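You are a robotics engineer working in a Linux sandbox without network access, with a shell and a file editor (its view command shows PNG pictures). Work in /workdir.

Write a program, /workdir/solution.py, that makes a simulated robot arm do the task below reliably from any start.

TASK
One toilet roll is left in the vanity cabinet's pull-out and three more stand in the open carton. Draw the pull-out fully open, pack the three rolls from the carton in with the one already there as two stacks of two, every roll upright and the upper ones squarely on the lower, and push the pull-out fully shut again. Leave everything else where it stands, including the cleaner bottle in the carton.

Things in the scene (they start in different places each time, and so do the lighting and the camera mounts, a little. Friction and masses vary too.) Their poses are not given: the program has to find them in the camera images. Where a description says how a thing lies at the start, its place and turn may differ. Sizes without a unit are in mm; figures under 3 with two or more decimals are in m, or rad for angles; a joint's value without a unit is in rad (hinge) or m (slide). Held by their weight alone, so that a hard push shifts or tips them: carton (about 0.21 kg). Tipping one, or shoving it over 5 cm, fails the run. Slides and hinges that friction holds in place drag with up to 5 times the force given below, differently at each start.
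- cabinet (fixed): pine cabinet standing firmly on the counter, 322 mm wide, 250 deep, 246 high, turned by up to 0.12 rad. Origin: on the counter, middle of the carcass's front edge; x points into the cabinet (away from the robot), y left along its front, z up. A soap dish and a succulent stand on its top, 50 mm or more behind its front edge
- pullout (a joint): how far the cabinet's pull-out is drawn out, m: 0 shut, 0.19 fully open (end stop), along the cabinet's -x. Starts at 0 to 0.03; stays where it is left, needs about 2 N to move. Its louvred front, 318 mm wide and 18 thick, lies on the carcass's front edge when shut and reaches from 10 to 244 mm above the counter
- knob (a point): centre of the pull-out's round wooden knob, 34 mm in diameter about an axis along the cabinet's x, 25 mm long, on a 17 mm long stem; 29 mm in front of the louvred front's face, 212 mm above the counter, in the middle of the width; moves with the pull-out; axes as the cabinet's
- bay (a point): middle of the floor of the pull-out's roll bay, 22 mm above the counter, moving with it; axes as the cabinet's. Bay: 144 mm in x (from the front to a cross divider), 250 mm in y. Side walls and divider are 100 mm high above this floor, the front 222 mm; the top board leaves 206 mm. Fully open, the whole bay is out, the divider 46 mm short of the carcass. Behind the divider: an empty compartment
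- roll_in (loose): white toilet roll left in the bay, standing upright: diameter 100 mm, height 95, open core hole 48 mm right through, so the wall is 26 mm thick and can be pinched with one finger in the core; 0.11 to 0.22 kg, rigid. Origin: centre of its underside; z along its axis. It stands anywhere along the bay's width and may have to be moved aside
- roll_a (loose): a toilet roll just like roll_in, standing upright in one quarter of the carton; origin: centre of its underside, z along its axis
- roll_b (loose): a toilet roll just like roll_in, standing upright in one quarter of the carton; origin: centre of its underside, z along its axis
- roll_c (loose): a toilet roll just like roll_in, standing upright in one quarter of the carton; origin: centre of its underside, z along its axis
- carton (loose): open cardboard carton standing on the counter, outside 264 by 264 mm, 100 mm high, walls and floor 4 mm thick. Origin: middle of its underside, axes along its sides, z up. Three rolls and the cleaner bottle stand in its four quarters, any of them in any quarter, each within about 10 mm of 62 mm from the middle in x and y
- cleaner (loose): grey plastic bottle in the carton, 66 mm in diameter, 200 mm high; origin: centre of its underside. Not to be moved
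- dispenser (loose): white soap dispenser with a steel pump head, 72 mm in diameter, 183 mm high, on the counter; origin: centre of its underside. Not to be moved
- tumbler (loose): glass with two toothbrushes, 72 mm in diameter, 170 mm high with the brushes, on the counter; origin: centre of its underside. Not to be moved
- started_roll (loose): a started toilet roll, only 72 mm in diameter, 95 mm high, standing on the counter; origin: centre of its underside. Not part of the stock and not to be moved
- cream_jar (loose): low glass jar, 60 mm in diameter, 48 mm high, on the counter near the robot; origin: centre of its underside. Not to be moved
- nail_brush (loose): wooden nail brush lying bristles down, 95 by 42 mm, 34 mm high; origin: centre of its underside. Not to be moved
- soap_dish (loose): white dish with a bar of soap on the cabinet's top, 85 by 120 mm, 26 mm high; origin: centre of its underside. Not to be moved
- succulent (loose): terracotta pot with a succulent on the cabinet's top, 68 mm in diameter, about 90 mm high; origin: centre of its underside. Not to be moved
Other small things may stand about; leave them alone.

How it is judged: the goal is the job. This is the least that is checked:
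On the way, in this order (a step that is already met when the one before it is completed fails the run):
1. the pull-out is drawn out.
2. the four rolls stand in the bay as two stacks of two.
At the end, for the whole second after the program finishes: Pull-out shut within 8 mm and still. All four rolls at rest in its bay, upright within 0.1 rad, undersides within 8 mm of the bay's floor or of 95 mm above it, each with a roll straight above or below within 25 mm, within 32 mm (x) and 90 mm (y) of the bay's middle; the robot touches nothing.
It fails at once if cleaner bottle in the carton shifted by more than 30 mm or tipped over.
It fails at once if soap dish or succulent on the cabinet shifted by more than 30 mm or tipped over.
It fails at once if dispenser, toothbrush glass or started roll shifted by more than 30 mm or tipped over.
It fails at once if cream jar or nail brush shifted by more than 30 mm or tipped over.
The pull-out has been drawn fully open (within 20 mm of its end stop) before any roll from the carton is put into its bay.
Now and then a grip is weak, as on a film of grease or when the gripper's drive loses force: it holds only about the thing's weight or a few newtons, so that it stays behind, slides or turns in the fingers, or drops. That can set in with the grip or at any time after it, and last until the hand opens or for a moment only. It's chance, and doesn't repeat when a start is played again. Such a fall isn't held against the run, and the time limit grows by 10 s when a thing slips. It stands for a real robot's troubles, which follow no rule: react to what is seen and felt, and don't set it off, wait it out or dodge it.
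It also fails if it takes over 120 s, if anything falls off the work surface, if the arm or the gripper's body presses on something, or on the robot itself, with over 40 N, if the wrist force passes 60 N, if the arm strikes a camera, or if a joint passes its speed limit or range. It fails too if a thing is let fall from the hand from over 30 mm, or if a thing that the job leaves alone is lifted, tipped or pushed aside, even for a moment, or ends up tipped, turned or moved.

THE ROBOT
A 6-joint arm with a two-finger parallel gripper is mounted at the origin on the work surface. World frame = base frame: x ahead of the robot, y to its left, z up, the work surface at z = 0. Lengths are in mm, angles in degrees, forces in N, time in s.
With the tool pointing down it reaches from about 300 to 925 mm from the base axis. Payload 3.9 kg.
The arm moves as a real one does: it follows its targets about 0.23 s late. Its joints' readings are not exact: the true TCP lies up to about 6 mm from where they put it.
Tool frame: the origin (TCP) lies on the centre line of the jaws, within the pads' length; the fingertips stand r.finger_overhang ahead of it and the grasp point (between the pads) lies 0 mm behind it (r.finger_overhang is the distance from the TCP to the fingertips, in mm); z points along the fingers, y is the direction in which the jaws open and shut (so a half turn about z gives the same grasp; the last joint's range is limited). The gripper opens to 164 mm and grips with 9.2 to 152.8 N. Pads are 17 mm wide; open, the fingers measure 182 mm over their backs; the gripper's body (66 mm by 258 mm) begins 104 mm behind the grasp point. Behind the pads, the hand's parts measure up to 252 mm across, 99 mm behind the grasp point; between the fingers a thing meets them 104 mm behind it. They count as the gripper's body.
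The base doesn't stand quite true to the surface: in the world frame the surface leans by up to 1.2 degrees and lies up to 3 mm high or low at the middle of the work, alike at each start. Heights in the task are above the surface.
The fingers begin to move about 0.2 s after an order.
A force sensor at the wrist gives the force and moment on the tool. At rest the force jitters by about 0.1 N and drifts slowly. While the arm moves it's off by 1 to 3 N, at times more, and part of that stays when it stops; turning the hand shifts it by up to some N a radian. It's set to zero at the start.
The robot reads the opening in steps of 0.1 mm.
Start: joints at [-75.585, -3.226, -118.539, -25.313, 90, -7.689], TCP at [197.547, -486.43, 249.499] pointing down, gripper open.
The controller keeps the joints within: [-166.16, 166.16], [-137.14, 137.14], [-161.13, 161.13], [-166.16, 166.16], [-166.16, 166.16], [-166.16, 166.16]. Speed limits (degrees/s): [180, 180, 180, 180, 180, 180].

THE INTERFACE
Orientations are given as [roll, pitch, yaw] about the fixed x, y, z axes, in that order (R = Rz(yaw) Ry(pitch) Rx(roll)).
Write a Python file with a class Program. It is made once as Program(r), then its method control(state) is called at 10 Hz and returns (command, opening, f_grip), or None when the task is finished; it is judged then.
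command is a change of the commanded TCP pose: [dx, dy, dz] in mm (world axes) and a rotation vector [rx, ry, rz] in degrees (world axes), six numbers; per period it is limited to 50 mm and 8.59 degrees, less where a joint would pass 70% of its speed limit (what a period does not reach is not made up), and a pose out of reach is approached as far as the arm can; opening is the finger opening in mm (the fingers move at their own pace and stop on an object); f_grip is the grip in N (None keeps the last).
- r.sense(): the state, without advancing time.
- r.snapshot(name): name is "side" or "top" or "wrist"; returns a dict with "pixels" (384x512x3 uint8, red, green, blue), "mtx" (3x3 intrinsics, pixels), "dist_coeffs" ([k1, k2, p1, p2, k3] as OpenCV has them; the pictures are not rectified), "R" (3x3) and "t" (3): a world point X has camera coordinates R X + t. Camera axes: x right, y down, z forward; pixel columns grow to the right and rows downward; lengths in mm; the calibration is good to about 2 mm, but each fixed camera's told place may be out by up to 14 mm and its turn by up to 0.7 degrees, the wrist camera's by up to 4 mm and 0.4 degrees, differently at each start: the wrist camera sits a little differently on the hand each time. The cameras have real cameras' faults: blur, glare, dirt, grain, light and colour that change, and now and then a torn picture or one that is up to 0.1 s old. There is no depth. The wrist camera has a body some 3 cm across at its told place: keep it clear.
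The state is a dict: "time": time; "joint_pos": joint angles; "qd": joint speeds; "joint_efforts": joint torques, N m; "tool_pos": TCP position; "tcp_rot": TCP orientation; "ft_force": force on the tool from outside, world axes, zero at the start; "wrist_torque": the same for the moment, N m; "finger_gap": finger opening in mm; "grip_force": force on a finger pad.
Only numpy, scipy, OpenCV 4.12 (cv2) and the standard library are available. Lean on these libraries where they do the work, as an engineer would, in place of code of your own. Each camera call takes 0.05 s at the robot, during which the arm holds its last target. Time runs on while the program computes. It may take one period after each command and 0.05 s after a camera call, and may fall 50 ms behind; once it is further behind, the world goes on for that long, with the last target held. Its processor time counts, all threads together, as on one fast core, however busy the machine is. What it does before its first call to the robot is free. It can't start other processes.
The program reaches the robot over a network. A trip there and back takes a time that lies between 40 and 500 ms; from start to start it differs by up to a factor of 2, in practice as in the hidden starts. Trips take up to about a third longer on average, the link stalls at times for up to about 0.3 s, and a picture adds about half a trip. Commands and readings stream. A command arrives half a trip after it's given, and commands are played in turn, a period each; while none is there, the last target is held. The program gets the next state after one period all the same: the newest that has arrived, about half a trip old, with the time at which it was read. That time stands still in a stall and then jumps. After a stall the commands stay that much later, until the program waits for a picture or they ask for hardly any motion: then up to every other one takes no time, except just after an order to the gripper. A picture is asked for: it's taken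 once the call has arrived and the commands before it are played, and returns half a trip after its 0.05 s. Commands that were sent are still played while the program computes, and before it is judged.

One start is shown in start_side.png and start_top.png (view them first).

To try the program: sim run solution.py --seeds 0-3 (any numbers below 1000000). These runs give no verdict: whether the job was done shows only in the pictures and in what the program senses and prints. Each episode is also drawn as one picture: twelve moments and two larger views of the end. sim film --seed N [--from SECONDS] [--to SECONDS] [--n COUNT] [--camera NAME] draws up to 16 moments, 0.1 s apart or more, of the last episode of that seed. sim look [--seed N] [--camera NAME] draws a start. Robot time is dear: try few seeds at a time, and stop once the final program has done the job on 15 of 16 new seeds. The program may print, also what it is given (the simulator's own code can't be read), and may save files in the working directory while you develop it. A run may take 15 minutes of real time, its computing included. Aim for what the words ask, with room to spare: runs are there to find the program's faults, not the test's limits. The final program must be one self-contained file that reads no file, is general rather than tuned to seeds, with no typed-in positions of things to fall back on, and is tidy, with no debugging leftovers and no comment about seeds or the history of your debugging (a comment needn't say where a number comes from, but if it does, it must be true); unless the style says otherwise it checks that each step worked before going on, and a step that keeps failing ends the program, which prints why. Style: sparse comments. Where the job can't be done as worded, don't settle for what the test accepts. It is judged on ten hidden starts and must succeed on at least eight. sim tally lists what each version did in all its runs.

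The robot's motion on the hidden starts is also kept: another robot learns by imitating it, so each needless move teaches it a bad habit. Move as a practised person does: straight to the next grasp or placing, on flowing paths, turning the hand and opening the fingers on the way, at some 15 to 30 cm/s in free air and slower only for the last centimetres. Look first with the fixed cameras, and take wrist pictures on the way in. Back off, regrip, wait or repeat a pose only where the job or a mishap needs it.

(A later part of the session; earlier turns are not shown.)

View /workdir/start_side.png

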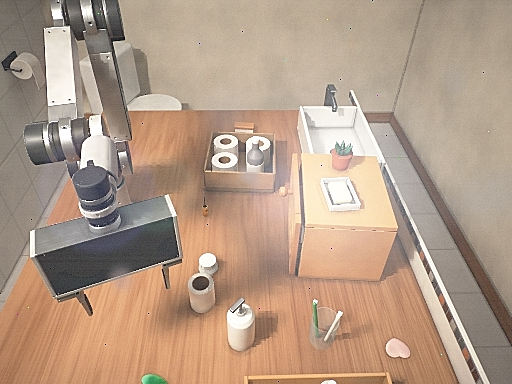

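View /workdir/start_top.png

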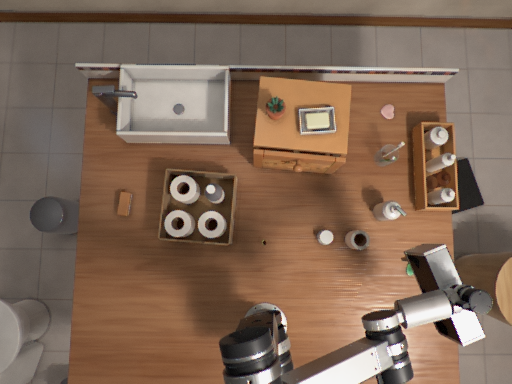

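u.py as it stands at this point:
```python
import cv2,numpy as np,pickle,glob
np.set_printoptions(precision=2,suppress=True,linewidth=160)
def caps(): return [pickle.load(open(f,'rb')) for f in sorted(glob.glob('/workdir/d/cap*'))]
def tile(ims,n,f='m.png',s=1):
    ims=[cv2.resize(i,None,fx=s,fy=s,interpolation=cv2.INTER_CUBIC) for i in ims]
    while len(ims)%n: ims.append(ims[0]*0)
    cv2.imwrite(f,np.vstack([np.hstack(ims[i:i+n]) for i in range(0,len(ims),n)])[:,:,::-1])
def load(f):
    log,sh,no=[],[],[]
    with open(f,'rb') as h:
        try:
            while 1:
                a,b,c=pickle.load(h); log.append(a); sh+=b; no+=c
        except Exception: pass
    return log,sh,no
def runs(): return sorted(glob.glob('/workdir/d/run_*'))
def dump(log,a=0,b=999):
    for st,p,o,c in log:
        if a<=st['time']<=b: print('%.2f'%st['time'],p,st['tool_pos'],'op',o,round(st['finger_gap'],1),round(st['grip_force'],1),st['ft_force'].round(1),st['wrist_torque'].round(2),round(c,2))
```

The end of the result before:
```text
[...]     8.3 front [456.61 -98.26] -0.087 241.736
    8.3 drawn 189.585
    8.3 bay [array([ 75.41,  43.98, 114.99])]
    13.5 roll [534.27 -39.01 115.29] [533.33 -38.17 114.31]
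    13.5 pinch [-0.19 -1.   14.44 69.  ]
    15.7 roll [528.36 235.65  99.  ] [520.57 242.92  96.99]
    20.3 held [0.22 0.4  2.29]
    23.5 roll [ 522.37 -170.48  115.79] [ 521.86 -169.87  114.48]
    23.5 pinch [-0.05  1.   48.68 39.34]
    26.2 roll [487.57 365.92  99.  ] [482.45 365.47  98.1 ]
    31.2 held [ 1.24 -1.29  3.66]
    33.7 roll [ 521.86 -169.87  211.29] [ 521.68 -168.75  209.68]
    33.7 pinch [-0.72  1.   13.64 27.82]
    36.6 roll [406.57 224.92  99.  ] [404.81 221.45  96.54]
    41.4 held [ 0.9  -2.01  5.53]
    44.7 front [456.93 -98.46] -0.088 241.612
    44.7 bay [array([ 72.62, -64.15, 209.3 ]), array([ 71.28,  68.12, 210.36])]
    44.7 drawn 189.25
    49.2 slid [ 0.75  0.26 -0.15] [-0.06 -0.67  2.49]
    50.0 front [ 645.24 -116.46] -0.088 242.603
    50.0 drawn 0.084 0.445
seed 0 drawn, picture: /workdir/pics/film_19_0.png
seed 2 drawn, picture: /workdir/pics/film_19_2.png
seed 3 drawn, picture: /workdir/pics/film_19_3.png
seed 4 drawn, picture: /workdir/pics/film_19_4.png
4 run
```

```bash
cd /workdir; python3 -c "
from u import *
log,sh,no=load('d/run_1799218630520538648.pkl'); dump(log,17.5,20)
log,sh,no=load('d/run_1799218630530635890.pkl'); 
for t0,t1 in ((6.5,7.6),(9.8,13.5)): dump(log,t0,t1)
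print()
for f in runs()[-4:]:
  log,_,_=load(f); print(f,[(round(st['time'],1),st['ft_force'].round().tolist()) for st,p,o,c in log if np.linalg.norm(st['ft_force'])>12][::2])
tile([c['pixels'][:250] for n,c,t in sh[1:]],3)"
```

View /workdir/m.png

```text
17.52 [445.41 345.12  71.57  -0.42] [447.85 344.9  142.23] op 46.0 46.0 0.0 [-0.6  1.1 -1.5] [-0.03  0.04  0.01] 0.0
17.62 [445.41 345.12  69.65  -0.42] [447.06 344.45 123.79] op 46.0 46.0 0.0 [-0.5  1.  -0.7] [-0.    0.03  0.  ] 0.0
17.71 [445.41 345.12  69.65  -0.42] [446.52 344.14 108.22] op 0.0 46.0 0.0 [-2.1  0.2 -0.9] [0.01 0.02 0.01] 0.0
17.81 [445.41 345.12  69.65  -0.42] [446.1  343.87  94.7 ] op 0.0 46.0 0.0 [-0.9 -0.3 -0.9] [-0.    0.03  0.01] 0.0
17.92 [445.41 345.12  69.65  -0.42] [445.79 343.72  85.17] op 0.0 46.0 0.0 [-0.5  0.6 -1. ] [-0.    0.02  0.01] 0.0
18.02 [445.41 345.12  69.65  -0.42] [445.88 343.77  80.4 ] op 0.0 46.0 0.0 [-1.2  0.1 -0.6] [-0.01  0.01 -0.01] 0.0
18.12 [445.41 345.12  69.65  -0.42] [445.97 343.82  78.09] op 0.0 45.5 0.0 [-0.6  0.2 -0.2] [-0.    0.01 -0.  ] 0.0
18.20 [445.41 345.12  69.65  -0.42] [446.01 343.83  77.19] op 0.0 36.8 0.0 [-0.8 -0.2 -0.3] [0.   0.01 0.01] 0.0
18.31 [445.41 345.12  72.65  -0.42] [446.11 343.86  76.75] op 0.0 25.2 14.6 [-0.7 -1.2  2. ] [-0.16  0.08 -0.  ] 0.02
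18.42 [445.41 345.12  81.64  -0.42] [446.26 343.95  76.74] op 0.0 25.1 14.4 [-2.2 -1.2  4.3] [-0.26  0.43  0.01] 0.0
18.50 [445.41 345.12  96.63  -0.42] [446.25 343.92  76.63] op 0.0 25.2 9.7 [-0.4 -0.8  0.3] [-0.11 -0.18  0.02] 0.0
18.61 [445.41 345.12 117.61  -0.42] [446.12 343.74  76.34] op 0.0 25.4 4.1 [-0.5 -0.6 -0.1] [-0.1  -0.08  0.01] 0.0
18.72 [445.41 345.12 144.26  -0.42] [445.46 343.28  76.59] op 0.0 25.6 4.1 [-0.2  0.3 -1. ] [ 0.12 -0.13  0.02] 0.0
18.82 [445.41 345.12 172.25  -0.42] [444.93 342.85  80.64] op 0.0 25.6 4.1 [-1.1  0.9 -1.6] [-0.02  0.02  0.01] 0.0
18.92 [445.41 345.12 200.24  -0.42] [445.36 342.91  90.26] op 0.0 25.4 4.1 [-0.5  0.  -1.4] [-0.02  0.09  0.  ] 0.0
19.02 [445.41 345.12 227.97  -0.42] [445.77 342.83 104.89] op 0.0 25.4 4.1 [-1.3 -1.  -2.3] [-0.05  0.12 -0.01] 0.0
19.11 [445.41 345.11 251.26  -0.42] [446.32 342.76 123.08] op 0.0 19.2 0.0 [-1.7 -0.5 -1.2] [0.01 0.02 0.02] 0.0
19.21 [445.41 345.11 251.26  -0.42] [447.17 342.79 147.1 ] op 36.0 2.5 0.0 [-1.4  0.2  0.5] [-0. -0. -0.] 0.0
19.31 [445.41 345.11 251.26  -0.42] [447.8  342.61 173.29] op 36.0 0.5 0.0 [-2.3 -0.5 -0.5] [0.   0.04 0.01] 0.0
19.41 [445.41 345.11 251.26  -0.42] [448.27 342.34 200.41] op 36.0 0.5 0.0 [-1.  -0.3 -1. ] [ 0.01 -0.    0.01] 0.0
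19.50 [445.41 345.11 251.26  -0.42] [448.59 342.04 224.26] op 36.0 0.5 0.0 [-0.5  0.3  1.8] [0.01 0.   0.01] 0.0
19.61 [445.41 345.11 251.26  -0.42] [448.51 341.63 243.68] op 36.0 0.5 0.0 [-0.4  0.8  1.4] [0.02 0.   0.02] 0.0
19.71 [445.41 344.93 254.16  -0.42] [447.88 341.07 251.6 ] op 36.0 9.7 0.0 [-1.1 -0.3  1.1] [-0.01  0.03  0.01] 0.0
19.81 [445.41 342.31 262.06  -0.41] [447.48 340.74 254.77] op 36.0 23.9 0.0 [-0.9 -0.1  0.2] [-0.01  0.03  0.01] 0.0
19.91 [445.38 332.57 271.82  -0.41] [447.35 340.6  256.12] op 36.0 34.2 0.0 [-0.9 -0.1  0.1] [-0.    0.01 -0.  ] 0.0
6.52 [346.74 -75.09 211.6    0.02] [407.91 -76.8  212.06] op 0.0 32.4 15.0 [ 1.6 -5.5 -6.9] [-1.43 -0.73  0.05] 0.0
6.61 [345.49 -75.22 211.48   0.02] [393.61 -77.16 212.14] op 0.0 32.4 15.0 [ 2.4 -4.7 -5.2] [-1.39 -0.64  0.05] 0.0
6.72 [344.25 -75.34 211.36   0.02] [378.37 -77.58 212.24] op 0.0 32.4 15.0 [ 1.2 -4.3 -5.5] [-1.31 -0.53  0.05] 0.0
6.82 [344.25 -75.34 211.36   0.02] [366.97 -77.84 212.21] op 0.0 32.4 15.0 [ 0.7 -4.6 -4. ] [-1.21 -0.43  0.04] 0.0
6.92 [344.25 -75.34 211.36   0.02] [358.64 -78.09 212.26] op 0.0 32.4 15.0 [ 1.2 -2.9 -2.2] [-0.79 -0.35  0.03] 0.0
7.01 [344.25 -75.34 211.36   0.02] [353.64 -78.23 212.29] op 62.0 32.3 15.0 [ 1.1 -1.  -1.1] [-0.28 -0.34  0.01] 0.0
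7.12 [344.25 -75.34 211.36   0.02] [350.12 -78.36 212.3 ] op 62.0 32.3 15.0 [ 1.4  0.6 -0.2] [ 0.11 -0.39  0.  ] 0.0
7.22 [344.25 -75.34 211.36   0.02] [348.21 -78.4  212.26] op 62.0 32.3 15.0 [1.2 2.1 1.2] [ 0.51 -0.36 -0.  ] 0.0
7.32 [344.25 -75.34 211.36   0.02] [347.47 -78.4  212.36] op 62.0 32.3 15.0 [10.9 -0.1 -5.8] [-0.11 -3.   -0.04] 0.0
7.41 [344.25 -75.34 211.36   0.02] [347.36 -78.39 212.44] op 62.0 32.4 15.0 [ 19.2  -2.9 -12.1] [-0.87 -5.17 -0.03] 0.0
7.51 [344.25 -75.34 211.36   0.02] [346.94 -78.51 212.29] op 62.0 34.1 0.0 [ 0.6 -0.1 -0. ] [ 0.   -0.06  0.  ] 0.0
9.80 [449.43 -37.3  217.56   0.02] [395.88 -63.49 285.76] op 46.0 46.0 0.0 [-1.1  0.2  0.5] [-0.02  0.01 -0.  ] 0.0
9.89 [449.43 -37.3  197.98   0.02] [411.4  -58.01 283.83] op 46.0 46.0 0.0 [ 0.6 -0.5  0.5] [-0.01 -0.06  0.  ] 0.0
10.00 [449.43 -37.3  178.4    0.02] [427.78 -52.05 276.78] op 46.0 46.0 0.0 [-0.5  0.1 -1.8] [0.05 0.01 0.  ] 0.0
10.08 [449.43 -37.3  158.82   0.02] [438.34 -48.51 268.09] op 46.0 46.0 0.0 [1.3 0.8 0.6] [ 0.03 -0.14 -0.  ] 0.0
10.20 [449.43 -37.3  139.24   0.02] [447.11 -45.02 249.71] op 46.0 46.0 0.0 [0.1 0.4 0.3] [ 0.02 -0.08 -0.  ] 0.0
10.29 [449.43 -37.3  119.89   0.02] [450.5  -43.46 233.01] op 46.0 46.0 0.0 [ 0.2 -1.3  0.8] [ 0.02 -0.06 -0.01] 0.0
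10.39 [449.43 -37.3  104.74   0.02] [452.24 -42.49 213.94] op 46.0 46.0 0.0 [ 0.   1.1 -0.8] [-0.01 -0.03 -0.01] 0.0
10.49 [449.43 -37.3   95.44   0.02] [452.97 -41.95 194.54] op 46.0 46.0 0.0 [-1.7 -0.1  0.3] [ 0.01 -0.02  0.  ] 0.0
10.60 [449.43 -37.3   91.88   0.02] [453.25 -41.5  173.33] op 46.0 46.0 0.0 [-0.4 -0.7 -0.5] [-0.01 -0.02  0.  ] 0.0
10.68 [449.43 -37.3   89.92   0.02] [453.3  -41.26 156.98] op 46.0 46.0 0.0 [-0.9 -0.5 -1.1] [ 0.   -0.02  0.01] 0.0
10.80 [449.43 -37.3   89.92   0.02] [453.1  -40.81 134.74] op 0.0 46.0 0.0 [-0.9  0.2 -0.9] [-0.01 -0.02 -0.01] 0.0
10.90 [449.43 -37.3   89.92   0.02] [452.65 -40.49 118.34] op 0.0 46.0 0.0 [-0.9 -0.4 -1.4] [-0.   -0.01 -0.01] 0.0
11.00 [449.43 -37.3   89.92   0.02] [452.15 -40.2  106.24] op 0.0 46.0 0.0 [ 0.3 -0.4 -1.6] [ 0.   -0.01 -0.01] 0.0
11.10 [449.43 -37.3   89.92   0.02] [451.8  -39.99  98.69] op 0.0 46.0 0.0 [-0.  -0.  -1.2] [-0.01 -0.01  0.  ] 0.0
11.20 [449.43 -37.3   89.92   0.02] [451.31 -39.69  94.3 ] op 0.0 46.0 0.0 [-0.2  0.4 -0.8] [ 0.   -0.02 -0.  ] 0.0
11.30 [449.43 -37.3   89.92   0.02] [450.96 -39.49  92.23] op 0.0 42.7 0.0 [-0.5 -0.4 -1.2] [-0.02 -0.01 -0.01] 0.0
11.39 [449.43 -37.3   89.92   0.02] [450.72 -39.34  91.34] op 0.0 31.1 0.0 [-0.5 -0.2 -0.7] [-0.01 -0.01 -0.  ] 0.0
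11.50 [449.43 -37.3   91.89   0.02] [450.81 -39.39  91.11] op 0.0 26.2 15.4 [-2.2 -0.8  4.2] [-0.17  0.48 -0.  ] 0.0
11.59 [449.76 -38.92  97.01   0.02] [450.91 -39.41  91.1 ] op 0.0 26.2 15.4 [-2.1 -1.   5.5] [-0.17  0.46 -0.01] 0.0
11.69 [451.12 -45.53 100.     0.02] [450.98 -39.4   91.1 ] op 0.0 26.2 15.4 [-2.1 -0.8  5.8] [-0.16  0.46 -0.01] 0.0
11.79 [453.42 -56.68 100.22   0.02] [451.01 -39.41  91.11] op 0.0 26.2 15.4 [-2.1 -0.9  5.9] [-0.14  0.47 -0.01] 0.0
11.90 [456.46 -71.46 100.22   0.02] [450.94 -39.41  91.08] op 0.0 26.2 15.5 [-1.  -1.   4.4] [-0.18  0.23 -0.01] 0.0
12.00 [459.27 -85.13 100.22   0.02] [449.5  -38.89  91.18] op 0.0 25.2 8.9 [-0.5  0.2 -2.6] [ 0.02 -0.01  0.  ] 0.0
12.09 [461.27 -94.87  99.37   0.02] [449.52 -39.86  93.58] op 0.0 25.3 8.7 [-0.5  0.8 -1.6] [ 0.18  0.05 -0.  ] 0.0
12.18 [462.25 -99.64  95.4    0.02] [450.94 -43.85  96.7 ] op 0.0 25.1 16.2 [-0.7  0.5 -0.7] [ 0.14  0.01 -0.01] 0.0
12.30 [ 462.37 -100.25   92.02    0.02] [453.35 -53.46  99.09] op 0.0 25.1 16.2 [-1.3  0.9 -0.7] [ 0.14  0.01 -0.  ] 0.0
12.40 [ 462.37 -100.25   90.22    0.02] [456.14 -65.11 100.06] op 0.0 25.1 16.2 [-0.2  0.5 -0.8] [ 0.07 -0.01  0.  ] 0.0
12.49 [ 462.37 -100.25   90.22    0.02] [458.47 -76.64  99.99] op 0.0 25.1 16.2 [ 0.3 -0.3 -1.6] [ 0.01 -0.01 -0.  ] 0.0
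12.60 [ 462.37 -100.25   90.22    0.02] [460.41 -88.2   98.65] op 36.0 25.1 16.2 [-0.3 -0.8 -1.5] [-0.06 -0.02  0.01] 0.0
12.69 [ 462.37 -100.25   90.22    0.02] [461.65 -94.98  96.43] op 36.0 25.1 16.2 [-0.3 -0.6 -1.1] [-0.08 -0.04 -0.01] 0.0
12.80 [ 462.37 -100.25   90.22    0.02] [464.44 -98.27  94.89] op 36.0 25.1 17.0 [-1.4 10.2 21.9] [ 2.9   0.39 -0.07] 0.0
12.89 [ 462.37 -100.25   90.22    0.02] [467.17 -98.77  94.66] op 36.0 25.2 16.8 [ 0.4 15.1 29.5] [ 4.13  0.11 -0.08] 0.0
12.99 [ 462.37 -100.25   90.22    0.02] [468.03 -99.1   94.04] op 36.0 25.2 16.6 [-1.  15.6 31.8] [ 4.35  0.23 -0.09] 0.0
13.09 [ 462.37 -100.25   93.07    0.02] [ 466.5  -101.17   92.53] op 36.0 27.6 0.2 [-1.3 -1.2 -0.6] [-0.15  0.06 -0.  ] 0.0
13.19 [ 462.37 -100.25  101.04    0.02] [ 464.48 -102.51   90.7 ] op 36.0 34.8 0.0 [-0.3 -0.2 -0.7] [-0.02 -0.01 -0.  ] 0.0
13.29 [ 462.37 -100.25  114.44    0.02] [ 463.87 -102.48   90.06] op 36.0 35.9 0.0 [-0.6 -0.5 -0.6] [-0.01 -0.   -0.  ] 0.0
13.40 [ 462.37 -100.25  133.29    0.02] [ 463.51 -102.42   89.78] op 36.0 36.0 0.0 [-0.3 -0.2 -0.5] [-0.01 -0.02 -0.01] 0.0
13.49 [ 462.37 -100.25  156.15    0.02] [ 463.37 -102.35   89.68] op 36.0 36.0 0.0 [ 0.4 -0.1 -0.5] [-0.04 -0.05 -0.01] 0.0

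/workdir/d/run_1799218630377067077.pkl [(47.4, [-4.0, -5.0, 12.0]), (47.6, [-5.0, -3.0, 11.0])]
/workdir/d/run_1799218630502671856.pkl [(6.4, [7.0, -3.0, -10.0]), (7.2, [21.0, -5.0, -14.0]), (7.5, [25.0, -6.0, -15.0]), (38.9, [-7.0, -4.0, 13.0]), (39.1, [-6.0, -4.0, 12.0]), (47.1, [-6.0, -2.0, 13.0]), (47.3, [-8.0, -3.0, 12.0])]
/workdir/d/run_1799218630520538648.pkl [(59.8, [-8.0, -2.0, 14.0]), (60.0, [-10.0, -2.0, 13.0]), (60.1, [-9.0, -2.0, 11.0]), (60.5, [-10.0, -3.0, 8.0])]
/workdir/d/run_1799218630530635890.pkl [(5.0, [2.0, -15.0, -3.0]), (7.4, [19.0, -3.0, -12.0]), (12.9, [0.0, 15.0, 30.0]), (47.8, [5.0, -23.0, -8.0]), (48.4, [-3.0, -2.0, 12.0])]
```

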